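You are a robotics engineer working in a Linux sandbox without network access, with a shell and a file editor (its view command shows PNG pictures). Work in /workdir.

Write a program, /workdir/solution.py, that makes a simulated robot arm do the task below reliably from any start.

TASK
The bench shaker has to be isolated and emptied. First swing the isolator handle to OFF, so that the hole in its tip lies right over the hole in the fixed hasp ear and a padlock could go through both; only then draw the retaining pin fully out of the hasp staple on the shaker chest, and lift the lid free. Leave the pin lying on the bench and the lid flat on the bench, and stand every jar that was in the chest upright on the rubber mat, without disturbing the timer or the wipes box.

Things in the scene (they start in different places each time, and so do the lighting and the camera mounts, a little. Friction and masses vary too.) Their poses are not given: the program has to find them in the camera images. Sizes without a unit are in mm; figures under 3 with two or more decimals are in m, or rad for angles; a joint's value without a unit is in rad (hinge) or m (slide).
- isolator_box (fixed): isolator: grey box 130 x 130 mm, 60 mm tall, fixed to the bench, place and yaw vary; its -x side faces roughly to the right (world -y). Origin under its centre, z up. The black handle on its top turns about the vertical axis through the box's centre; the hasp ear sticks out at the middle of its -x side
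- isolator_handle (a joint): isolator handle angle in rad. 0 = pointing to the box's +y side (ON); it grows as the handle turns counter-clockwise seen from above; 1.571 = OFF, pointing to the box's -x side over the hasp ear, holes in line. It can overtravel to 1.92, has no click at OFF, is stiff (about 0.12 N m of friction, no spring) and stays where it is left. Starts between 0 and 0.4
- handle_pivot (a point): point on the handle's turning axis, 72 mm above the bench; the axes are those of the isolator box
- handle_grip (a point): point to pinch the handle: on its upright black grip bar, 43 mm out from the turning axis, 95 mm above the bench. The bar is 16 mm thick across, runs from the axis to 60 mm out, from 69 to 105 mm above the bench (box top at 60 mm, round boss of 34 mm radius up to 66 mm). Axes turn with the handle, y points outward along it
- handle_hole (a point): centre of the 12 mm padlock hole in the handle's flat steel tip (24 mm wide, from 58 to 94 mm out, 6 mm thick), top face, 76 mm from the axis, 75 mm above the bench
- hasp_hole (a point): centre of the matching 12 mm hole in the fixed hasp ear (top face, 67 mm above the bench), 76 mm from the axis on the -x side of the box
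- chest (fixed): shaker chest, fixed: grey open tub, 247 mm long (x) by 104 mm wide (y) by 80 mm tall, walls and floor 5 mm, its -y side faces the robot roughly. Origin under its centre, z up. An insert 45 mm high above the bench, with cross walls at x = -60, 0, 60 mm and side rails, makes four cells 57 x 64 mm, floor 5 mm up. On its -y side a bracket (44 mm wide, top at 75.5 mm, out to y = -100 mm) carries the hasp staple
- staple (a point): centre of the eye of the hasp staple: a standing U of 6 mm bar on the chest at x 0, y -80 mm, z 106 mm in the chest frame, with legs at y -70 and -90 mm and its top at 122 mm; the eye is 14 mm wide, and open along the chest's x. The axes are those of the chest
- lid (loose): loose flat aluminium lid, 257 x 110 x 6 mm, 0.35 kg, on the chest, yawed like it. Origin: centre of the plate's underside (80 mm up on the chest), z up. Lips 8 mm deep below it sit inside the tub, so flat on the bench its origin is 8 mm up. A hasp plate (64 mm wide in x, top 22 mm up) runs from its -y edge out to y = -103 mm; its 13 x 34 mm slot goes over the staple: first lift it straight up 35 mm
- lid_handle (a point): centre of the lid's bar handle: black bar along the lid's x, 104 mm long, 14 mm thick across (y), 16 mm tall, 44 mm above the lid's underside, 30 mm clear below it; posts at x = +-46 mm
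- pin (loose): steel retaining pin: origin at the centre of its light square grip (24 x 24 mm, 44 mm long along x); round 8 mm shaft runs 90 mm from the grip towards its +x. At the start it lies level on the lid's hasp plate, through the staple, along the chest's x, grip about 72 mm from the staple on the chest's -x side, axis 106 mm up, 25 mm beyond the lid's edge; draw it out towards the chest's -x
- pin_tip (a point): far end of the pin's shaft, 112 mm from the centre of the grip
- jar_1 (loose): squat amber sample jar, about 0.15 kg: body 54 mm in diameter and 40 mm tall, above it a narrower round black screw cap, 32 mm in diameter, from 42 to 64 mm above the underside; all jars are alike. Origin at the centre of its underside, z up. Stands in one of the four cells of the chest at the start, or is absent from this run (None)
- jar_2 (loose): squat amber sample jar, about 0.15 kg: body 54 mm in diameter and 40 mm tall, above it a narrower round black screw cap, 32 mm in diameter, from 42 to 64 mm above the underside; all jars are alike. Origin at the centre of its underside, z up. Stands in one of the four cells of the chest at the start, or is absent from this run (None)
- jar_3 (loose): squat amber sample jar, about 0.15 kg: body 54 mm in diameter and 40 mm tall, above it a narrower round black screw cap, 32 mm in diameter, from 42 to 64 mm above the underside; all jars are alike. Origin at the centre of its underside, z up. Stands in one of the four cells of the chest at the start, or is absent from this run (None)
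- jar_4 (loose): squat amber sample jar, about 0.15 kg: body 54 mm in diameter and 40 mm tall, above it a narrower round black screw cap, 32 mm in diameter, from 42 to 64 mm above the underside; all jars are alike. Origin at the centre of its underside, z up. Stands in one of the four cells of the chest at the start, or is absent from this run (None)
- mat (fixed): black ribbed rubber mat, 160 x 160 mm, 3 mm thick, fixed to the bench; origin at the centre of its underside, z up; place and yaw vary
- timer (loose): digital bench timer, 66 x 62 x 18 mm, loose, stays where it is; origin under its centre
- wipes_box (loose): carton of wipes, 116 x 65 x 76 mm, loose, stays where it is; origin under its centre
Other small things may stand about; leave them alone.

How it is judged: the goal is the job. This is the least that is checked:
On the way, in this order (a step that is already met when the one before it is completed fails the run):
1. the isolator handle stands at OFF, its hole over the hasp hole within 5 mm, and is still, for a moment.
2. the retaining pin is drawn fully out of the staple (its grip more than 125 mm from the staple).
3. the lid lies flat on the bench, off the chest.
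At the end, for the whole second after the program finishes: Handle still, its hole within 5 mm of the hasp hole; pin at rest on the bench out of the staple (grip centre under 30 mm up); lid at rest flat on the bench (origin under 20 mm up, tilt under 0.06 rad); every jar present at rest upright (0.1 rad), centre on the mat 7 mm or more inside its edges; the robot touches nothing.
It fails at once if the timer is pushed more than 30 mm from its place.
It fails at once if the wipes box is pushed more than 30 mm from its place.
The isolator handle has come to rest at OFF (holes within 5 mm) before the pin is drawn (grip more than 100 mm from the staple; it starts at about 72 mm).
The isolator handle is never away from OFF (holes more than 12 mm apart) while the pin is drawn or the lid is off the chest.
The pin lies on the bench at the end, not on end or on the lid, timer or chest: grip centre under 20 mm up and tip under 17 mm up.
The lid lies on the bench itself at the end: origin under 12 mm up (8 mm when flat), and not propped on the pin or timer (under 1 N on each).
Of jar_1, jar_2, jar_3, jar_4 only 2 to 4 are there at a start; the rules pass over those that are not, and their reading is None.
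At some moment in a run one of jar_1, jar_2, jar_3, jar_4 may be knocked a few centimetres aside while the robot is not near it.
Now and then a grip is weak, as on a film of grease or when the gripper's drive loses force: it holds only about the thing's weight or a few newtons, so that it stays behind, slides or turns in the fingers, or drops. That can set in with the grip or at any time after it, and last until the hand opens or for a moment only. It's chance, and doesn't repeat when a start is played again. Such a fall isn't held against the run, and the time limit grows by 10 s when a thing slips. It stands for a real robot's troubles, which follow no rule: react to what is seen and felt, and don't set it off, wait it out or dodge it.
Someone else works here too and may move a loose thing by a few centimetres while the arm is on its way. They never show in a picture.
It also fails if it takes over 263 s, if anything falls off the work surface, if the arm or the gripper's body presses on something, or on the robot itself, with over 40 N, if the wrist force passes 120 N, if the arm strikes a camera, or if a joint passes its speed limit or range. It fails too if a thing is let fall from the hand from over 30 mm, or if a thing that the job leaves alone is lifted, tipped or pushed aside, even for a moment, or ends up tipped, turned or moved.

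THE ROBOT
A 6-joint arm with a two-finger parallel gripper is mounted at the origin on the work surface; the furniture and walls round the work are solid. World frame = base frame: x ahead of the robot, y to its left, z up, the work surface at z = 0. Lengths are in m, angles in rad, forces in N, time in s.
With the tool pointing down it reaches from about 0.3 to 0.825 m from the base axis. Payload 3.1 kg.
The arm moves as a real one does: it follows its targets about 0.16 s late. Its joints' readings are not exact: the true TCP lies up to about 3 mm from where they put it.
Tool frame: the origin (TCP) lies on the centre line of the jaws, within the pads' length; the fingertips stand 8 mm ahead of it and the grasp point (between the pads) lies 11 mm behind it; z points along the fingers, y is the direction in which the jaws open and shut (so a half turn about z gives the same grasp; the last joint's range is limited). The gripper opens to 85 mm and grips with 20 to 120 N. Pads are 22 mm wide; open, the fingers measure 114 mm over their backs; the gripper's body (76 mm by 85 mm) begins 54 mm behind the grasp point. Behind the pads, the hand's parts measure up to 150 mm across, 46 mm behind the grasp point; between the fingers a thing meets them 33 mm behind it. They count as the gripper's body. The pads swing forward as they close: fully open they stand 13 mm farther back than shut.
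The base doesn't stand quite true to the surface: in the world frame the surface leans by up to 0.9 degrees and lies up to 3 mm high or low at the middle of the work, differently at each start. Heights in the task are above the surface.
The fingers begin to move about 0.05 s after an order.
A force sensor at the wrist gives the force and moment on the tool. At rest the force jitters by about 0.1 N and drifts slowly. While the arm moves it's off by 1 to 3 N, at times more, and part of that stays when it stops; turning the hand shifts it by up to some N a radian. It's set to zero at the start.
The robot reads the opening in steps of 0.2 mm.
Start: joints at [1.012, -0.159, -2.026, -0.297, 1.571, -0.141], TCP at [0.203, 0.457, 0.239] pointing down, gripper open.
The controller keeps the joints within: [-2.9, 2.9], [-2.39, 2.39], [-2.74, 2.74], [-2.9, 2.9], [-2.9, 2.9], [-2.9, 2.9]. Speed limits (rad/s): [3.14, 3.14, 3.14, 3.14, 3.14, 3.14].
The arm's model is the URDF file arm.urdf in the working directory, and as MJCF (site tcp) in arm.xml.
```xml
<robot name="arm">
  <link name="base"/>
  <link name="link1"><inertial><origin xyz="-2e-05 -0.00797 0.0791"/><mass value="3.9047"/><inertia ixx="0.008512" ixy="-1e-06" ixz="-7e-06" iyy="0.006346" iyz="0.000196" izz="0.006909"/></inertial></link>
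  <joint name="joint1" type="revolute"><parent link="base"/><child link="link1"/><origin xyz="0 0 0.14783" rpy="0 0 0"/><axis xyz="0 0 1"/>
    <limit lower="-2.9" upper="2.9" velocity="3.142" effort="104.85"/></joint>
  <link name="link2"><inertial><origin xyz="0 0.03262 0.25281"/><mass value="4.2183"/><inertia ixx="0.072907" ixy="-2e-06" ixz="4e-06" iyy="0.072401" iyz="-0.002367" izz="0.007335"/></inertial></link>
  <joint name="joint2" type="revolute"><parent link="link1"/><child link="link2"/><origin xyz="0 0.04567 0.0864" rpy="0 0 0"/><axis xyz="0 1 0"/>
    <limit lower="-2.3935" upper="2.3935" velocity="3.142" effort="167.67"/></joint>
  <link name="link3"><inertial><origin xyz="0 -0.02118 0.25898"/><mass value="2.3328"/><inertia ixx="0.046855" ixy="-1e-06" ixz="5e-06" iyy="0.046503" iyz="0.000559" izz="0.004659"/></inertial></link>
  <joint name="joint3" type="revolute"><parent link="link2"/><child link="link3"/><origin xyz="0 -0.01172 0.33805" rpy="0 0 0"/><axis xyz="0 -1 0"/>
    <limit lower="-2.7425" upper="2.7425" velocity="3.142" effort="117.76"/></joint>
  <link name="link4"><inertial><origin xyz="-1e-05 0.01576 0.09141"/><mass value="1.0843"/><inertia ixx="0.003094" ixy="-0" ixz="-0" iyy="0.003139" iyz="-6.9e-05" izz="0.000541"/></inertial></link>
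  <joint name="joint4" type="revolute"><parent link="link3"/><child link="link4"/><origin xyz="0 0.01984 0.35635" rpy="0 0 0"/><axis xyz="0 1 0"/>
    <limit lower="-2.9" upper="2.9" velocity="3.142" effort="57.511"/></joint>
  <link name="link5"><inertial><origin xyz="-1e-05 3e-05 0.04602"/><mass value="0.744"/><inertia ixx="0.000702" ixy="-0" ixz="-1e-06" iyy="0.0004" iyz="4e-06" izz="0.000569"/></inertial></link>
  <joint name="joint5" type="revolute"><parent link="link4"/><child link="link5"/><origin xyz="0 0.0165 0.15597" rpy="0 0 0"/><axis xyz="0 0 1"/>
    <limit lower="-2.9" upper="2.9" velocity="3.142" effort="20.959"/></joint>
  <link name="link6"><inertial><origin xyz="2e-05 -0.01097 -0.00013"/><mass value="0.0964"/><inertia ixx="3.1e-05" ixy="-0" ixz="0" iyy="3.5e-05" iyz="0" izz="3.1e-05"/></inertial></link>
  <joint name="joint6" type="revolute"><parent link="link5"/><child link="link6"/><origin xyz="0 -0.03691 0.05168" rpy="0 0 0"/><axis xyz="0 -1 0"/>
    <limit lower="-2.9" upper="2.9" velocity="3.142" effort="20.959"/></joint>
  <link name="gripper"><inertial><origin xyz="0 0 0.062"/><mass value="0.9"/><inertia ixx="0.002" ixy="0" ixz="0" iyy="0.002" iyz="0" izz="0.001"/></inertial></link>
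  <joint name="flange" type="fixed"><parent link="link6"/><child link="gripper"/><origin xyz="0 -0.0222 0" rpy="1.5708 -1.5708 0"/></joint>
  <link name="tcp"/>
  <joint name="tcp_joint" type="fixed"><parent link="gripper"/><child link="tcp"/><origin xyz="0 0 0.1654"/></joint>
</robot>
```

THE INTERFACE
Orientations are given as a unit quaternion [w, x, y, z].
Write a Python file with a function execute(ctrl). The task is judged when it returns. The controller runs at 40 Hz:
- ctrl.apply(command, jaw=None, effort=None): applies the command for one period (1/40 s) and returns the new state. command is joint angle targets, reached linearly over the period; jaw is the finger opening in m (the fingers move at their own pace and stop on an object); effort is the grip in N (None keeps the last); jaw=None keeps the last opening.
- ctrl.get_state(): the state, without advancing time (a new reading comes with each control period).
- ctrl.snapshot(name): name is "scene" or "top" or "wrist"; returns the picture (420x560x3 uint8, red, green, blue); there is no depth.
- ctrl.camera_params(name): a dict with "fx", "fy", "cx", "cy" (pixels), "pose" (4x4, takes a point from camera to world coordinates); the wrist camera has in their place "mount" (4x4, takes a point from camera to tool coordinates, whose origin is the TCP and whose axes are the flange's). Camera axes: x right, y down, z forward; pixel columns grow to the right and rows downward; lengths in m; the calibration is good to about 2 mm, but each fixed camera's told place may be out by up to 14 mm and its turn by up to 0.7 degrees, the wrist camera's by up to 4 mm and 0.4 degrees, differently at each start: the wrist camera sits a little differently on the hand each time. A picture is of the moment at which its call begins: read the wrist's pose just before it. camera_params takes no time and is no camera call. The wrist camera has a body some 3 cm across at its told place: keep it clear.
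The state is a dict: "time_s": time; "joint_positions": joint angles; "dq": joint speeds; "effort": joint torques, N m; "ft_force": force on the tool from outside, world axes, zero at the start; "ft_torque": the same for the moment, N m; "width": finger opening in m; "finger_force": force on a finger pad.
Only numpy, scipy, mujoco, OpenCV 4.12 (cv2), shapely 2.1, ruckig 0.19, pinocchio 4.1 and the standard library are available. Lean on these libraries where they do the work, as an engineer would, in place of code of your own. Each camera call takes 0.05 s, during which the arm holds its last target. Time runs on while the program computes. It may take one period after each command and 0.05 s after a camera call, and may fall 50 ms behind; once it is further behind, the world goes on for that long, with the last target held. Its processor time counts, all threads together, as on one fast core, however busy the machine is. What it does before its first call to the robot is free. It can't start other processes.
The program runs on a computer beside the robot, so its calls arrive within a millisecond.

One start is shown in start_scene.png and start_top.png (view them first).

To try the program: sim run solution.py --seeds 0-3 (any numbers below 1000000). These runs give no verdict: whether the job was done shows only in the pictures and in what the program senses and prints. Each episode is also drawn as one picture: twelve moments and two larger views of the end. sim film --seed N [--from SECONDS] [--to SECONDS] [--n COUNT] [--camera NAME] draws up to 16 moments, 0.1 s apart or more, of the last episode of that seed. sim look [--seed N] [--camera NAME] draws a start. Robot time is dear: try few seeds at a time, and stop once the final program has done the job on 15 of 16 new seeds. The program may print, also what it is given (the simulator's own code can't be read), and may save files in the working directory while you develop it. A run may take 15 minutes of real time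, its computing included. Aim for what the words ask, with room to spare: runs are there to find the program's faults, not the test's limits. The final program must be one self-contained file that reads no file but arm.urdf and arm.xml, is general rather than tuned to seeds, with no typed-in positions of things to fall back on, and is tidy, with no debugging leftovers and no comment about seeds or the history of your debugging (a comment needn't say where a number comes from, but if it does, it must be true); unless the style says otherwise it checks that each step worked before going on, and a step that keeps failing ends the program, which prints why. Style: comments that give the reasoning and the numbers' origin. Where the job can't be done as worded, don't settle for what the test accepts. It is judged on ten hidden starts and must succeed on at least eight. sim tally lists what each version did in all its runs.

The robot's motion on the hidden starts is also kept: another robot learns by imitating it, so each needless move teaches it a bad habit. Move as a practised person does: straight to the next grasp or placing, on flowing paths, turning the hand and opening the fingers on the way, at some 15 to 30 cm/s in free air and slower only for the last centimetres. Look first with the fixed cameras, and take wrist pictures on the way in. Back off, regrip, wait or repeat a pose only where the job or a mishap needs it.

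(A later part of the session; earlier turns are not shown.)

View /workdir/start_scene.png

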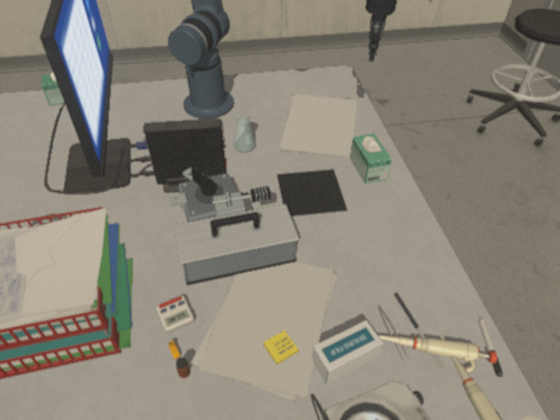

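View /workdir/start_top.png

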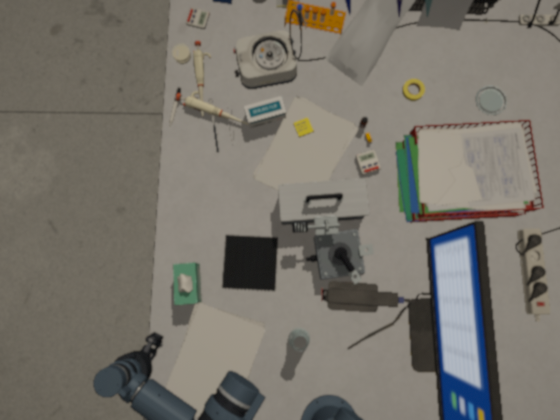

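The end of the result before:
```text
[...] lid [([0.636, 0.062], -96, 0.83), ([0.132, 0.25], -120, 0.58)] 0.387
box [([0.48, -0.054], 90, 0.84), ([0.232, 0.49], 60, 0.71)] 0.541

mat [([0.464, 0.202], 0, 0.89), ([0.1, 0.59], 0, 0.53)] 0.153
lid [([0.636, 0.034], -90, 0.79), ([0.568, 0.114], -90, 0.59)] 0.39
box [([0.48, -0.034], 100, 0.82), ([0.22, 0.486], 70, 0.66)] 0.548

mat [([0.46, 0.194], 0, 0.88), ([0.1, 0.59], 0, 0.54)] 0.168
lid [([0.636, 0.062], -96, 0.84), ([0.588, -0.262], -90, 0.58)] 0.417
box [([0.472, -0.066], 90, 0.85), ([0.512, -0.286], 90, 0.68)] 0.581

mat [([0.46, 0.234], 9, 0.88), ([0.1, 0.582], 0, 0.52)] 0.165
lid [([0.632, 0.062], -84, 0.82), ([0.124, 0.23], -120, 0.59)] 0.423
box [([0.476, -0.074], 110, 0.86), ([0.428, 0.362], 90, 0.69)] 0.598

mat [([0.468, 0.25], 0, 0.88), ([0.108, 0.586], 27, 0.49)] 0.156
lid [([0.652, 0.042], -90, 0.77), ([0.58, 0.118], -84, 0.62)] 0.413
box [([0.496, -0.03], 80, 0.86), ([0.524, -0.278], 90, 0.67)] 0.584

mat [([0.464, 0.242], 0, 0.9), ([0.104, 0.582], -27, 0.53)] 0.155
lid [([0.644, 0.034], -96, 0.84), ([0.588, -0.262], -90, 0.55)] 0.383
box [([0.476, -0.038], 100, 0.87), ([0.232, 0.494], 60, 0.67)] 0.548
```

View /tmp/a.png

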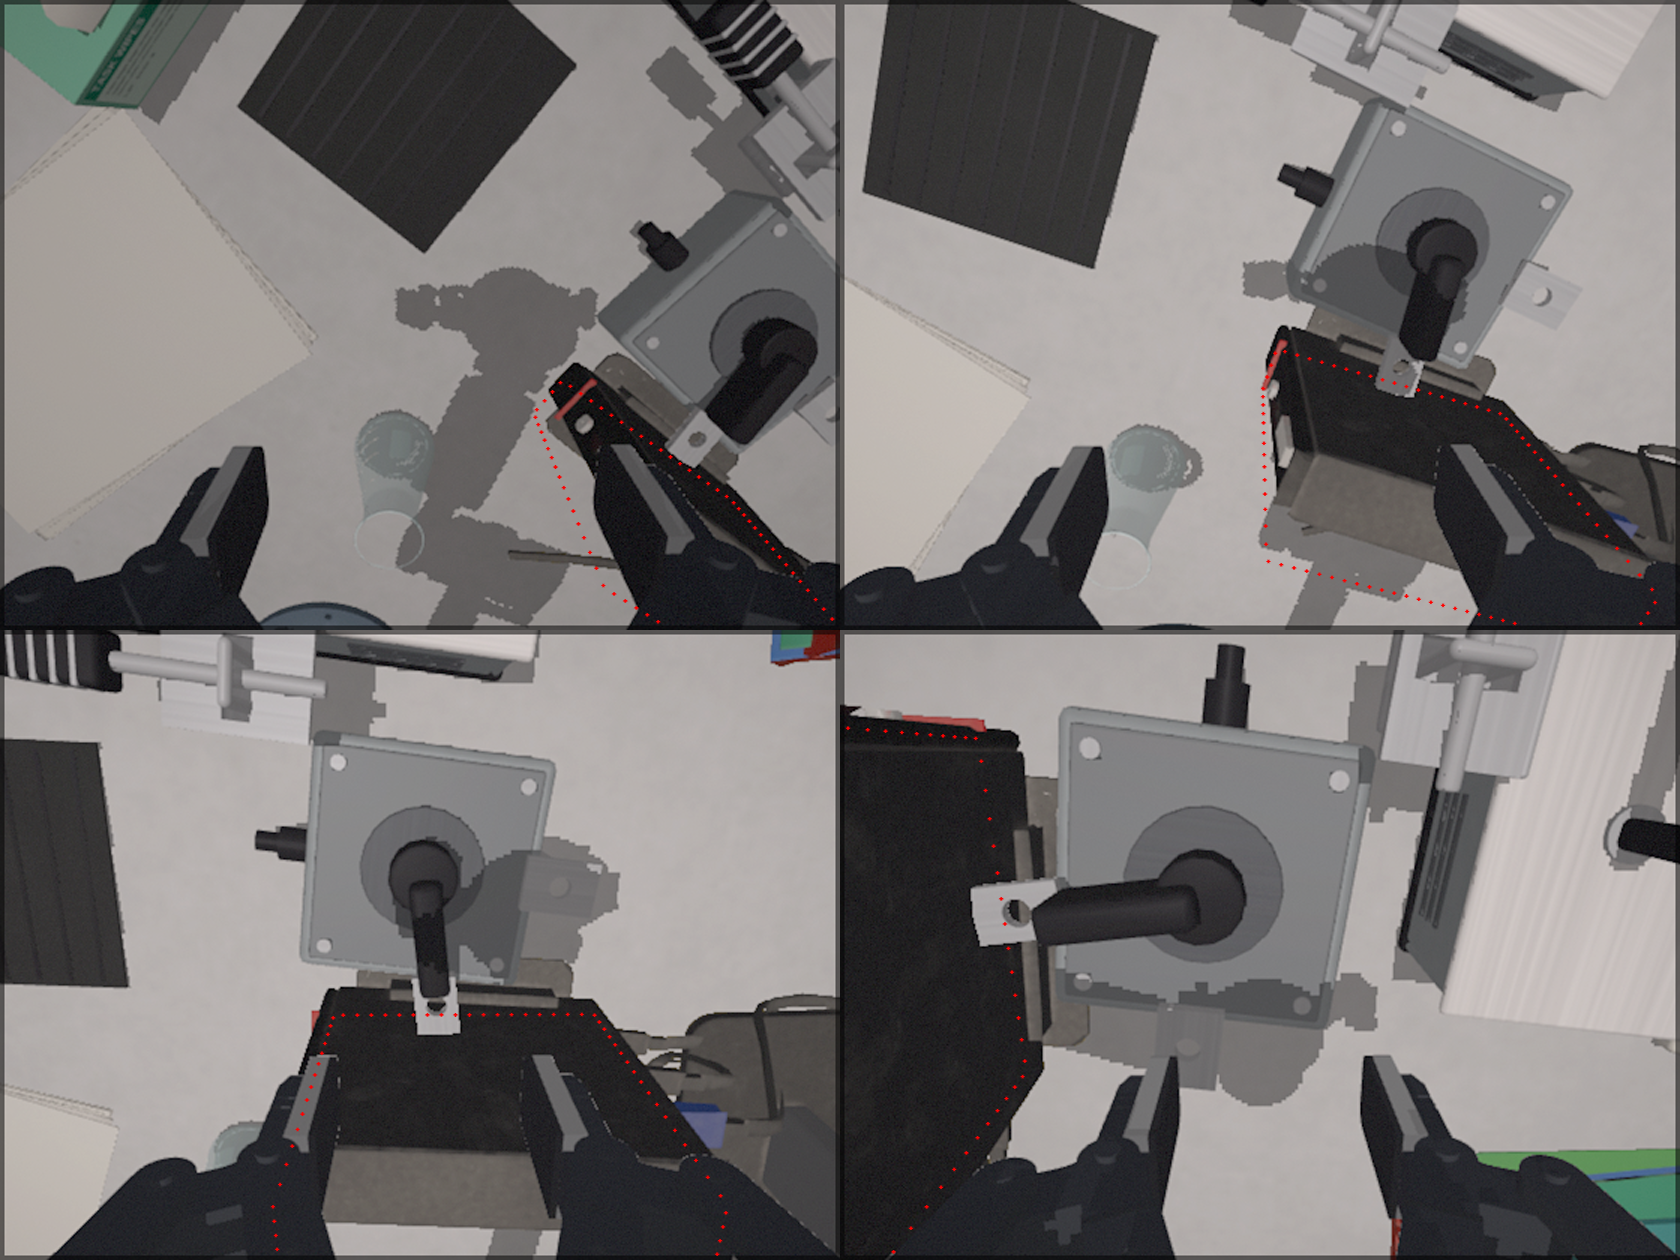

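```bash
cd /workdir; python - <<'E'
s=open('dev/p1_vision.py').read()
s=s[:s.index("# ---------------------------------------------------------------- the bench seen from above")]
s=s.replace("import itertools\n","import itertools\nimport time\n")
s=s.replace('''    """One picture with its camera pose, and what is known to block the sight in it."""

    def __init__(self, image, params, camera, covers=()):
        self.image = image
''','''    """One picture with its camera pose, and what is known to block the sight in it.

    Long computations call pace() often, so that the arm keeps moving meanwhile.
    """

    def __init__(self, image, params, camera, covers=(), pace=lambda: None):
        self.image, self.pace = image, pace
''')
s=s.replace("        hulls = []\n","        self.pace()\n        hulls = []\n")
s=s.replace("def calibrate_mount(image, params, width):","def calibrate_mount(image, params, width, pace):").replace('View(image, params, params["mount"])','View(image, params, params["mount"], pace=pace)')
s=s.replace('''        yield np.vstack([block((-20, 20), (y - 5, y + 24), (tip - 50, tip - 36)),
                         block((-20, 20), (8, 75), (-85, -65))])''','''        yield np.vstack([block((-20, 20), (y - 2, y + 24), (tip - 50, tip - 36)),
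                         block((-20, 20), (12, 75), (-85, -70))])''')
s+='''# ---------------------------------------------------------------- the bench seen from above

class Plan:
    """A picture redrawn as a map of the level plane at height z, in a square about `centre`."""

    def __init__(self, view, z, cell, centre=(0.48, 0.12), half=0.48):
        self.cell, self.pace = cell, view.pace
        ticks = np.arange(-half, half, cell)
        self.xy = np.stack(np.meshgrid(centre[0] + ticks, centre[1] + ticks, indexing="ij"), -1)
        pixels = view.project(np.dstack([self.xy, np.full(self.xy.shape[:2], z)]))
        self.colour = sample(view.colour, pixels)
        self.grey = sample(view.grey, pixels)
        self.clear = sample(view.clear, pixels, cv2.INTER_NEAREST) > 0
        self.radius = np.hypot(self.xy[..., 0], self.xy[..., 1])

    def stencil(self, shapes, yaw):
        """Convex shapes, as (vertices in mm, value), turned by yaw and painted about a kernel's centre."""
        half = int(max(np.linalg.norm(v[:, :2], axis=1).max() for v, _ in shapes) * MM / self.cell) + 1
        canvas = np.zeros((2 * half + 1, 2 * half + 1), np.float32)
        for vertices, value in shapes:
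            self.paint(canvas, carry(pose(yaw=yaw), vertices * MM), value, -half * self.cell)
        return canvas

    def paint(self, canvas, points, value, origin=None):
        cells = (points[:, :2] - (self.xy[0, 0] if origin is None else origin)) / self.cell
        cv2.fillConvexPoly(canvas, cv2.convexHull((cells[:, ::-1] * 16).round().astype(np.int32)), value, shift=4)

    def filtered(self, image, kernel):
        self.pace()
        return cv2.filter2D(image, -1, kernel)

    def match(self, drawing, yaws, count=1):
        """(pose at z = 0, correlation) of the places within reach that look most like a drawing.

        A drawing lists (vertices in mm, grey); its first shape is the ground it is compared over.
        """
        grey = np.log(self.grey + 25)
        best, best_yaw = np.full(grey.shape, -1.0), np.zeros(grey.shape)
        for yaw in yaws:
            sketch, ground = self.stencil(drawing, yaw), self.stencil([(drawing[0][0], 1.0)], yaw)
            area = ground.sum()
            sketch = (sketch - sketch[ground > 0].mean()) * ground
            variance = self.filtered(grey ** 2, ground / area) - self.filtered(grey, ground / area) ** 2
            score = self.filtered(grey, sketch) / np.sqrt((variance + 0.01) * (sketch ** 2).sum() * area)
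            best_yaw[score > best] = yaw
            best = np.maximum(best, score)
        best[(self.radius < 0.25) | (self.radius > 0.86) | ~self.clear] = -1
        found = []
        for _ in range(count):
            at = np.unravel_index(best.argmax(), best.shape)
            found.append((pose((*self.xy[at], 0), best_yaw[at]), best[at]))
            best[np.linalg.norm(self.xy - self.xy[at], axis=2) < 0.04] = -1
        return found


def patch(x, y):
    return block(x, y, (0, 0))


MAT_DRAWING = [(patch((-100, 100), (-100, 100)), 1.0), (patch((-80, 80), (-80, 80)), 0.0)]
LID_DRAWING = [(patch((-100, 100), (-38, 38)), 1.0), (patch((-52, 52), (-6, 6)), 0.0)]
BOX_DRAWING = [(disc(62, 0), 1.0), (disc(33, 0), 0.75), (disc(17, 0), 0.0), (patch((-6, 6), (0, 60)), 0.0)]
PIN_DRAWING = [(patch((-20, 20), (-10, 10)), 0.0), *[(patch((x - 0.6, x + 0.6), (-10, 10)), 1.0) for x in (-12, -4, 4, 12)]]


class Clutter:
    """What stands on the bench, from top pictures, and the choice of free places on it."""

    def __init__(self):
        self.plan = self.solid = self.busy = None

    def update(self, view, mat):
        plan = Plan(view, 0.0, 0.006)
        around = np.linalg.norm(plan.xy - mat[:2, 3], axis=2)
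        bench = np.median(plan.colour[(around > 0.12) & (around < 0.2) & plan.clear], axis=0)
        ratio = np.log((plan.colour + 5) / (bench + 5)).astype(np.float32)
        shade, tint = ratio.mean(2), np.ptp(ratio, axis=2)
        # Shadows are about half as bright as the bench: what is darker, or strongly coloured, is a thing.
        solid = (shade < np.log(0.4)) | (tint > 0.45)
        steps = np.abs(cv2.morphologyEx(ratio, cv2.MORPH_GRADIENT, np.ones((3, 3)))).max(2)
        busy = np.clip((steps - 0.04) / 0.15, 0, 1) + 0.2 * np.clip((np.maximum(np.abs(shade) / 4, tint) - 0.05) / 0.05, 0, 1)
        if self.plan is None:
            self.solid, self.busy = np.ones(solid.shape, bool), np.ones(solid.shape, np.float32)
        # The arm's shadow moves between pictures, so the calmest look at a place counts.
        self.busy = np.where(plan.clear, np.minimum(busy, self.busy), self.busy).astype(np.float32)
        self.solid = np.where(plan.clear, solid, self.solid)
        self.plan = plan

    def free_place(self, footprint, start, yaws, tall, flat):
        """The pose nearest to `start` at which a footprint (shapes in mm), and the hand over it, find clear bench.

        tall and flat list the world vertices of known things; the hand may stand over flat ones.
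        """
        plan = self.plan
        high = self.solid.astype(np.float32)
        for points in flat:
            plan.paint(high, grown(points, 0.015), 0)
        for points in tall:
            plan.paint(high, points, 1)
        taken = high.copy()
        for points in flat:
            plan.paint(taken, points, 1)
        busy = self.busy.copy()
        for points in tall + flat:
            plan.paint(busy, grown(points, 0.015), 0)
        travel = np.linalg.norm(plan.xy - start[:2, 3], axis=2) + 10 * ((plan.radius < 0.34) | (plan.radius > 0.79))
        best = (np.inf, None)
        for yaw in yaws:
            near, wide = (plan.stencil([(grown(v, margin), 1.0) for v in footprint], yaw) for margin in (10, 28))
            hand = plan.stencil([(patch((-55, 55), (-90, 90)), 1.0)], yaw)
            # In metres of travel: a touch is ruled out, a near miss or a strange mark is worth a detour.
            cost = travel + 0.08 * abs(wrap(yaw - yaw_of(start)))
            cost += 10 * (plan.filtered(taken, near) + plan.filtered(high, hand) > 0.5)
            cost += 0.002 * plan.filtered(taken + busy, wide) + 0.004 * plan.filtered(busy, near)
            at = np.unravel_index(cost.argmin(), cost.shape)
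            if cost[at] < best[0]:
                best = (cost[at], pose((*plan.xy[at], 0), yaw))
        if best[0] > 10:
            raise Failure("no free place on the bench")
        return best[1]


def grown(points, margin):
    """The outline of points seen from above, widened by a margin."""
    ring = shapely.get_coordinates(shapely.multipoints(points[:, :2]).convex_hull.buffer(margin, quad_segs=2))
    return np.c_[ring, np.zeros(len(ring))]


'''
open('dev/p1_vision.py','w').write(s)
E
cat > dev/p2_arm.py <<'E'
# ---------------------------------------------------------------- the arm

PERIOD = 0.025
FAST, BRISK, CREEP = 0.28, 0.16, 0.025  # m/s: free air, close to things, feeling for contact
TURN_RADIUS = 0.18                      # m of path that one radian of turn counts as


class Slip(Exception):
    """The fingers have lost what they held."""


class Bump(Exception):
    """The hand has met something it should not have."""


def tool_pose(u):
    """The tool's pose from its coordinates: x, y, z, yaw, and a lean (rotation about world x and y)."""
    return nudged(pose(u[:3], u[3]) @ np.diag([1.0, -1, -1, 1]), (0, 0, 0, u[4], u[5], 0))


def span(step):
    return max(np.linalg.norm(step[:3]), TURN_RADIUS * np.linalg.norm(step[3:]))


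def raised(u, height):
    return u + [0, 0, height, 0, 0, 0]


def at_height(u, z):
    return np.r_[u[:2], z, u[3:]]


class Stroke:
    """One smooth rest-to-rest movement; path(share) is the change in tool coordinates so far."""

    def __init__(self, path, length, speed):
        request = ruckig.InputParameter(1)
        request.target_position = [length]
        request.max_velocity, request.max_acceleration, request.max_jerk = [speed], [0.8], [4.0]
        self.profile = ruckig.Trajectory(1)
        ruckig.Ruckig(1).calculate(request, self.profile)
        self.path, self.length, self.time = path, length, 0.0

    def offset(self):
        return self.path(self.profile.at_time(min(self.time, self.profile.duration))[0][0] / self.length)


class Arm:
    """Cartesian motion as a sum of overlapping strokes, so that corners and corrections flow."""

    def __init__(self, ctrl):
        self.ctrl = ctrl
        self.model = mujoco.MjModel.from_xml_path("arm.xml")
        self.data = mujoco.MjData(self.model)
        self.state = ctrl.get_state()
        self.joints = np.array(self.state["joint_positions"])
        self.command = self.coordinates()
        self.base, self.goal, self.strokes = self.command.copy(), self.command.copy(), []
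        self.jaw = self.effort = None
        self.held_width = 0.0        # the fingers closing below this means a slip
        self.force_limit = 25.0      # N; well under the 40 N allowed on the gripper's body
        self.force, self.bias = np.zeros(3), np.zeros(3)
        self.mount = ctrl.camera_params("wrist")["mount"]
        self.last_call = time.process_time()

    def forward(self, joints):
        self.data.qpos[:] = joints
        mujoco.mj_kinematics(self.model, self.data)
        T = pose(self.data.site_xpos[0])
        T[:3, :3] = self.data.site_xmat[0].reshape(3, 3)
        return T

    def inverse(self, target, joints, rounds=3):
        jacobian = np.zeros((6, 6))
        for _ in range(rounds):
            T = self.forward(joints)
            mujoco.mj_comPos(self.model, self.data)
            mujoco.mj_jacSite(self.model, self.data, jacobian[:3], jacobian[3:], 0)
            miss = np.r_[target[:3, 3] - T[:3, 3], cv2.Rodrigues(target[:3, :3] @ T[:3, :3].T)[0][:, 0]]
            joints = joints + np.linalg.solve(jacobian.T @ jacobian + 1e-5 * np.eye(6), jacobian.T @ miss)
        return joints

    def tool(self):
        return self.forward(self.state["joint_positions"])

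    def coordinates(self):
        """Where the tool is measured to be; the yaw is taken on the turn that the last joint is on."""
        T = self.tool()
        lean = lean_of(-T[:3, 2])
        yaw = yaw_of(nudged(T, (0, 0, 0, *-lean, 0)))
        azimuth = np.arctan2(T[1, 3], T[0, 3])
        return np.r_[T[:3, 3], azimuth + wrap(yaw - azimuth), lean]

    def tick(self):
        """One control period."""
        for stroke in self.strokes:
            stroke.time += PERIOD
        self.base = self.base + sum(s.offset() for s in self.strokes if s.time >= s.profile.duration)
        self.strokes = [s for s in self.strokes if s.time < s.profile.duration]
        self.command = self.base + sum(s.offset() for s in self.strokes)
        step = self.inverse(tool_pose(self.command), self.joints) - self.joints
        self.joints = self.joints + step / max(1.0, np.abs(step).max() / (2.4 * PERIOD))
        self.state = self.ctrl.apply(self.joints, jaw=self.jaw, effort=self.effort)
        self.last_call = time.process_time()
        self.force += 0.6 * (self.state["ft_force"] - self.force)
        if self.state["width"] < self.held_width:
            self.held_width = 0.0
            self.halt(self.command)
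            raise Slip
        if self.strokes and np.linalg.norm(self.force - self.bias) > self.force_limit:
            self.halt(self.coordinates())
            raise Bump

    def pace(self):
        """Keep a movement going while pictures are worked on."""
        if self.strokes and time.process_time() - self.last_call > 0.014:
            self.tick()

    def halt(self, u):
        self.base, self.goal, self.strokes = u.copy(), u.copy(), []

    def follow(self, path, length, speed):
        if length > 1e-5:
            self.strokes.append(Stroke(path, length, speed))
            self.goal = self.goal + path(1.0)

    def head(self, u, speed=FAST):
        """Start towards u, on top of whatever movement is still under way."""
        step = u - self.goal
        self.follow(lambda share: share * step, span(step), speed)

    def until(self, left):
        """Run until the commanded pose is within `left` of the goal."""
        while self.strokes and span(self.goal - self.command) > left:
            self.tick()

    def go(self, u, left, speed=FAST):
        self.head(u, speed)
        self.until(left)

    def arrive(self, tolerance=0.002):
        """Run until the arm itself, which lags its command, is at the goal."""
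        self.until(0.0)
        for _ in range(20):
            if span(self.goal - self.coordinates()) < tolerance:
                return
            self.tick()

    def grip(self, width, effort):
        """Close on a thing of the given width; raises Slip if the fingers find nothing like it."""
        self.jaw, self.effort, widths = 0.0, effort, []
        while len(widths) < 50 and (len(widths) < 8 or np.ptp(widths[-3:]) > 0.0005):
            self.tick()
            widths.append(self.state["width"])
        if not width - 0.005 < widths[-1] < width + 0.008:
            raise Slip
        self.held_width = width - 0.006

    def release(self, opening):
        self.held_width, self.jaw = 0.0, opening
        enough = min(self.state["width"] + 0.006, opening - 0.002)
        for _ in range(30):
            self.tick()
            if self.state["width"] > enough:
                return

    def set_down(self, u, margin=0.006):
        """Lower a held thing to u, creeping from `margin` above it until the wrist feels the contact.

        Returns how far above u that was.  A thing that has turned in the fingers touches early;
        it is pressed on a little harder, which turns it back.
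        """
        self.go(raised(u, margin), 0.004, BRISK)
        self.head(raised(u, -0.012), CREEP)
        recent = [self.force[2]] * 8
        while self.strokes:
            self.tick()
            recent.append(self.force[2])
            here = self.coordinates()
            if self.force[2] - np.median(recent[-14:-3]) > (4.0 if here[2] < u[2] + margin + 0.002 else 14.0):
                break
        here = self.coordinates()
        self.halt(at_height(self.command, here[2]))
        return here[2] - u[2]

    def wrist_view(self, extra=()):
        """A wrist picture; extra lists further blocking shapes in the tool frame."""
        self.state = self.ctrl.get_state()
        T, image = self.tool(), self.ctrl.snapshot("wrist")
        self.last_call = time.process_time()
        covers = [carry(T, points) for points in (*finger_covers(self.state["width"]), *extra)]
        return View(image, self.ctrl.camera_params("wrist"), T @ self.mount, covers, self.pace)

    def top_view(self, shift):
        """A top picture with the arm masked out; shift corrects the camera's told place."""
        self.state = self.ctrl.get_state()
        T, image = self.tool(), self.ctrl.snapshot("top")
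        self.last_call = time.process_time()
        ball = block((-1, 1), (-1, 1), (-1, 1), 1)
        chain = [*self.data.xpos[1:7], carry(T, (0, 0, -0.06)), T[:3, 3], carry(T, self.mount[:3, 3])]
        radii = (0.13, 0.13, 0.12, 0.085, 0.075, 0.075, 0.08, 0.04, 0.04)
        covers = [np.vstack([chain[i] + radii[i] * ball, chain[i + 1] + radii[i + 1] * ball]) for i in range(8)]
        params = self.ctrl.camera_params("top")
        return View(image, params, pose(shift) @ params["pose"], covers, self.pace)


def lean_of(up):
    """The rotation about world x and y that takes the vertical to the direction `up`."""
    return np.array([-up[1], up[0]]) * np.arccos(np.clip(up[2], -1, 1)) / max(np.hypot(up[0], up[1]), 1e-9)


E
cat > dev/p3_job.py <<'E'
class Job:
    def __init__(self, ctrl):
        self.arm = Arm(ctrl); self.ctrl=ctrl
        self.clutter = Clutter()
        self.shift = np.zeros(3)

    def hand_at(self, T, point):
        xyz = carry(T, point)
        azimuth = np.arctan2(xyz[1], xyz[0])
        near = np.clip(self.arm.goal[3], azimuth - 65 * DEG, azimuth + 65 * DEG)
        return np.r_[xyz, near + wrap(yaw_of(T) - near, np.pi), 0, 0]

    def run(self):
        arm=self.arm
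        width=arm.state['width']
        image=self.ctrl.snapshot('wrist')
        top=arm.top_view(self.shift)
        H,_=Plan(top,.08,.005).match(BOX_DRAWING,np.arange(70,131,15)*DEG)[0]
        def grip(H,r=.03,z=.094): return np.r_[carry(H,(0,r,z)),yaw_of(H)-np.pi/2,0,0]
        arm.head(grip(H,.005,.235))
        arm.mount,q=calibrate_mount(image,self.ctrl.camera_params('wrist'),width,arm.pace); arm.jaw=.045
        mat0,_=Plan(top,0,.005).match(MAT_DRAWING,np.arange(-45,45,10)*DEG)[0]
        lid0,_=Plan(top,.125,.005).match(LID_DRAWING,np.arange(-114,-65,8)*DEG)[0]
        print('t',arm.state['time_s'],span(arm.goal-arm.command))
        arm.until(.17)
        v=arm.wrist_view()
        mat,q=v.fit(MAT,v.search(MAT,mat0,.04,12*DEG),doubt(10,5,.5,5));print('mat',S(mat),q)
        self.shift[:2]=mat[:2,3]-mat0[:2,3]
        H=pose(self.shift)@H
        B=v.search(BOX,pose(H[:3,3],90*DEG),.025,18*DEG);B,q=v.fit(BOX,B,doubt(10,5,.3,5),[(HANDLE,H)]);print('box',S(B),q,span(arm.goal-arm.command))
        arm.until(.03)
        v=arm.wrist_view()
        B,q=v.fit(BOX,B,doubt(5,3,.3,3),[(HANDLE,H)]);H=v.search(HANDLE,B@pose(yaw=.2),0,.3);H,q2=v.fit(HANDLE,H,doubt(.3,.3,0,10));print('box',S(B),q,S(H),q2,span(arm.goal-arm.command))
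        arm.go(grip(H),.07,BRISK)
        v=arm.wrist_view()
        a=yaw_of(H)-yaw_of(B)
        B,q=v.fit(BOX,B,doubt(2,2,.3,1),[(HANDLE,H)],(4,2));H,q2=v.fit(HANDLE,B@pose(yaw=a),doubt(.3,.3,0,3),reaches=(4,2));print('box',S(B),q,S(H),q2,span(arm.goal-arm.command))
        arm.head(grip(H),BRISK);arm.arrive();arm.grip(.016,50)
        turn=wrap(yaw_of(B)+np.pi/2-yaw_of(H));u0=grip(H)
        arm.follow(lambda s:grip(H@pose(yaw=s*turn))-u0,turn*TURN_RADIUS,.24);arm.until(0)
        top=arm.top_view(self.shift)
        arm.arrive(.001);arm.release(.046)
        arm.go(at_height(arm.goal,.165),.012)
        v=arm.wrist_view();H=B@pose(yaw=np.pi/2)
        B,q=v.fit(BOX,B,doubt(2,2,.3,1),[(HANDLE,H)],(4,2));H=v.search(HANDLE,B@pose(yaw=np.pi/2),0,.3);H,q2=v.fit(HANDLE,H,doubt(.3,.3,0,10));print('box',S(B),q,S(H),q2,(yaw_of(H)-yaw_of(B))/DEG%360)
        L=pose(self.shift+(0,0,.08+B[2,3]))@lid0;P=L@pose((-.072,-.08,.026))
        arm.go(at_height(self.hand_at(P,(0,0,0)),.18),.11)
        v=arm.wrist_view()
        L,q=v.fit(LID,v.search(LID,L,.015,7*DEG),doubt(10,4,.3,5));P=L@pose((-.072,-.08,.026));print('lid',S(L),q,span(arm.goal-arm.command))
        arm.go(at_height(self.hand_at(P,(0,0,0)),.18),.02)
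        v=arm.wrist_view()
        P,q=v.fit(PIN,v.search(PIN,P,.012,4*DEG),doubt(10,2,1,3));print('pin',S(np.linalg.inv(L)@P),q,span(arm.goal-arm.command))
        arm.head(self.hand_at(P,(0,0,0)),BRISK)
        self.clutter.update(top,mat)
        chest=L@pose((0,0,-.08))
        tall=[carry(chest,block((-130,130),(-56,56),(0,0))*MM),carry(chest,block((-34,34),(-104,0),(0,0))*MM),carry(B,block((-100,95),(-65,65),(0,0))*MM)];flat=[carry(mat,MAT[0].vertices)]
        LF=[patch((-129,129),(-55,55)),patch((-32,32),(-103,0))]
        lp=self.clutter.free_place(LF,L,yaw_of(L)+np.array([0,-12,12,-25,25])*DEG,tall,flat)
        print(span(arm.goal-arm.command))
        arm.arrive();arm.grip(.024,50)
        arm.head(arm.goal+np.r_[chest[:3,0]*-.09,0,0,0],BRISK)
        pp=self.clutter.free_place([patch((-22,112),(-12,12)),patch((-12,12),(-35,35))],P@pose((-.09,0,0)),yaw_of(L)+np.array([0,-20,20,-45,45])*DEG,tall+[carry(lp,f*MM) for f in LF],flat)
        print('places',S(lp),S(pp),span(arm.goal-arm.command))
        arm.until(.015);v=arm.wrist_view()
        u=self.hand_at(pp,(0,0,.012+mat[2,3]))
        arm.go(at_height(u,.10),.03)
        print('down',arm.set_down(u));arm.release(.046)
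        arm.go(at_height(arm.goal,.18),.07);v=arm.wrist_view();arm.until(.05)
        arm.go(at_height(self.hand_at(L,(0,0,0)),.185),.025)
        v=arm.wrist_view();L,q=v.fit(LID,L,doubt(4,3,.3,2));print('lid',S(L),q)
        arm.head(self.hand_at(L,(0,0,.039)),BRISK);arm.arrive();arm.grip(.014,70)
        arm.go(raised(arm.goal,.055),.008,BRISK);v=arm.wrist_view()
        u=self.hand_at(lp,(0,0,.047+mat[2,3]))
        arm.go(at_height(u,arm.goal[2]),.03)
        print('down',arm.set_down(u));arm.release(.05);top=arm.top_view(self.shift)
        arm.go(at_height(arm.goal,.17),.05);v=arm.wrist_view()
        for x in (-.09,-.03,.03,.09):
            arm.go(self.hand_at(chest,(x,0,.16)),.02);v=arm.wrist_view()
        arm.arrive()

def execute(ctrl):
    Job(ctrl).run()
E
cat > dev/rec.py <<'E'

# ---- development wrapper: records pictures and states
import pickle as _pk, traceback as _tb
def S(T): return f"{np.round(T[:3,3]*1000,1)} yaw {np.degrees(np.arctan2(T[1,0],T[0,0])):.2f} tilt {np.round(np.degrees(T[:2,2]),1)}"
_REC=dict(log=[],views=[],fits=[])
_vi=View.__init__
def _init(self,image,params,camera,*a,**k):
    _vi(self,image,params,camera,*a,**k);self.idx=len(_REC['views']);_REC['views'].append((image,params,camera,self.clear,_REC['log'][-1][0]['time_s'] if _REC['log'] else 0))
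View.__init__=_init
_vf=View.fit
def _fit(self,parts,T,*a,**k):
    r=_vf(self,parts,T,*a,**k);_REC['fits'].append((self.idx,next((n for n,v in globals().items() if v is parts),None),r[0],r[1]));return r
View.fit=_fit
_tick=Arm.tick
def _t(self):
    try:
        if 'FAULT' in globals(): FAULT(self)
        _tick(self)
    finally: _REC['log'].append((self.state,self.command.copy(),self.tool()[:3,3]))
Arm.tick=_t
_ex=execute
def execute(ctrl):
    try: _ex(ctrl)
    except Exception: print(_tb.format_exc())
    name=f"data/run_{int(time.time())}.pkl";print(name,'t',ctrl.get_state()['time_s']);_pk.dump(_REC,open(name,'wb'))
E
cat > dev/plot.py <<'E'
import sys;from viz import *
f=sorted(glob.glob('data/run_*'))[int(sys.argv[1]) if len(sys.argv)>1 else -1];R=pickle.load(open(f,'rb'));L=R['log']
t=np.array([l[0]['time_s'] for l in L]);P=np.array([l[2] for l in L]);C=np.array([l[1] for l in L]);F=np.array([l[0]['ft_force'] for l in L])
V=np.r_[0,np.linalg.norm(np.diff(P,axis=0),axis=1)/np.diff(t)]
dev=np.array([np.min(np.linalg.norm((lambda c:(c[:-1,None]+np.linspace(0,1,12)[:,None]*(c[1:]-c[:-1])[:,None]).reshape(-1,3))(C[max(0,i-16):i+2,:3])-P[i],axis=1)) for i in range(len(t))])
rows=[('speed 0-.4',[V],0,.4),('z 0-.25',[P[:,2],C[:,2]],0,.25),('F +-20',F.T,-20,20),('width mm/ff 0-100',[np.array([l[0]['width']*1e3 for l in L]),np.array([l[0]['finger_force'] for l in L])],0,100),('path dev 0-10mm',[dev],0,.01)]
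W,H=1900,200;im=np.full((H*len(rows),W,3),255,'u1');k=W/t[-1]
for s in range(int(t[-1])+1): cv2.line(im,(int(s*k),0),(int(s*k),2000),(225,)*3);cv2.putText(im,str(s),(int(s*k),H*len(rows)-3),0,.4,0)
for r,(n,ys,a,b) in enumerate(rows):
    for g in range(4): cv2.line(im,(0,r*H+g*50),(W,r*H+g*50),(0,0,0) if g==0 else (225,)*3)
    cv2.putText(im,n,(3,r*H+14),0,.5,0)
    for y,c in zip(ys,[(0,0,220),(0,150,0),(220,0,0)]): cv2.polylines(im,[np.c_[t*k,r*H+H*(1-np.clip((y-a)/(b-a),0,1))].astype('i4')],False,c,1,cv2.LINE_AA)
for v in R['views']: cv2.circle(im,(int(v[4]*k),5),3,(255,0,255),-1)
cv2.imwrite('/tmp/p.png',im)
E
cat > dev/show.py <<'E'
import sys;from viz import *
sys.path.insert(0,'dev');import build as B
R=pickle.load(open(sorted(glob.glob('data/run_*'))[int(sys.argv[1])],'rb'));o=[]
idx=eval(sys.argv[2]) if len(sys.argv)>2 else range(len(R['views']))
for i in idx:
    if i>=len(R['views']): break
    im,p,c,cl,t=R['views'][i];v=B.View(im,p,c);v.clear=cl
    fs=[f for f in R['fits'] if f[0]==i and f[1] and hasattr(B,f[1])][-8:]
    a=draw(v,[(getattr(B,n),T) for _,n,T,q in fs],1);cv2.putText(a,f"{i} t{t:.1f} "+' '.join(f"{n}{q:.2f}" for _,n,T,q in fs),(5,15),0,.5,(0,255,255));o.append(a)
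grid(o,4 if len(o)>9 else 3)
E
sed -i 's/int)),20,/int)),20 if f>1 else 11,/' dev/viz.py
cat > dev/mk.sh <<'E'
cat dev/p1_vision.py dev/p2_arm.py dev/p3_job.py > solution.py; cat solution.py dev/rec.py > dev/build.py
E
sh dev/mk.sh; sim run dev/build.py --seeds 0; python dev/plot.py; python dev/show.py -1 'range(1,17)'
```

View /tmp/a.png

View /tmp/p.png

```text
seed 0: ran (25.35 s, 0.05 s of it while the program computed)
  peaks (forces smoothed over 0.04 s; joint_speed as a share of its limit): {'wrist_N': 15.52, 'joint_speed': 0.43}
  printed:
    t 0.275 0.560874756492198
    mat [457.2 237.6   1.6] yaw -2.54 tilt [ 0. -0.] 0.9452607839665307
    box [466.  -41.5  -0. ] yaw 83.13 tilt [ 0.  -0.1] 0.675946990195896 0.1374476731588652
    box [467.  -40.4  -2.3] yaw 82.84 tilt [-0.  -0.5] 0.7100859679914916 [467.  -40.8  -2.2] yaw 96.02 tilt [-0.  -0.5] 0.7538355839890334 0.024543479325910732
    box [467.8 -40.   -1.6] yaw 82.89 tilt [-0.2 -0.6] 0.6505533336140902 [467.4 -40.2  -1.5] yaw 95.91 tilt [-0.2 -0.6] 0.8245079985231246 0.06702197944539709
    box [467.7 -40.4  -1.9] yaw 82.82 tilt [-0.1 -0.7] 0.6583997376489873 [468.  -41.2  -1.5] yaw 171.55 tilt [-0.1 -0.7] 0.7269509718493318 88.73724973417364
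    lid [637.6  29.   79. ] yaw -97.29 tilt [ 0.1 -0.1] 0.7391553938992513 0.0807646320079936
    pin [-72.5 -81.3  26.1] yaw -0.03 tilt [0.1 0.6] 0.8101240221309568 0.012003485680002715
    0.07386872487179341
    places [666. 330.   0.] yaw -109.29 tilt [0. 0.] [534. 462.   0.] yaw -97.29 tilt [0. 0.] 0.08991666666666671
    down 0.0016381044498059143
    lid [636.4  29.3  78.1] yaw -97.46 tilt [-0.1 -0.1] 0.7317146535300192
    down -0.0001529668746978463
    data/run_1799226542.pkl t 24.0
seed 0 drawn, picture: /workdir/pics/film_12_0.png
1 run
```

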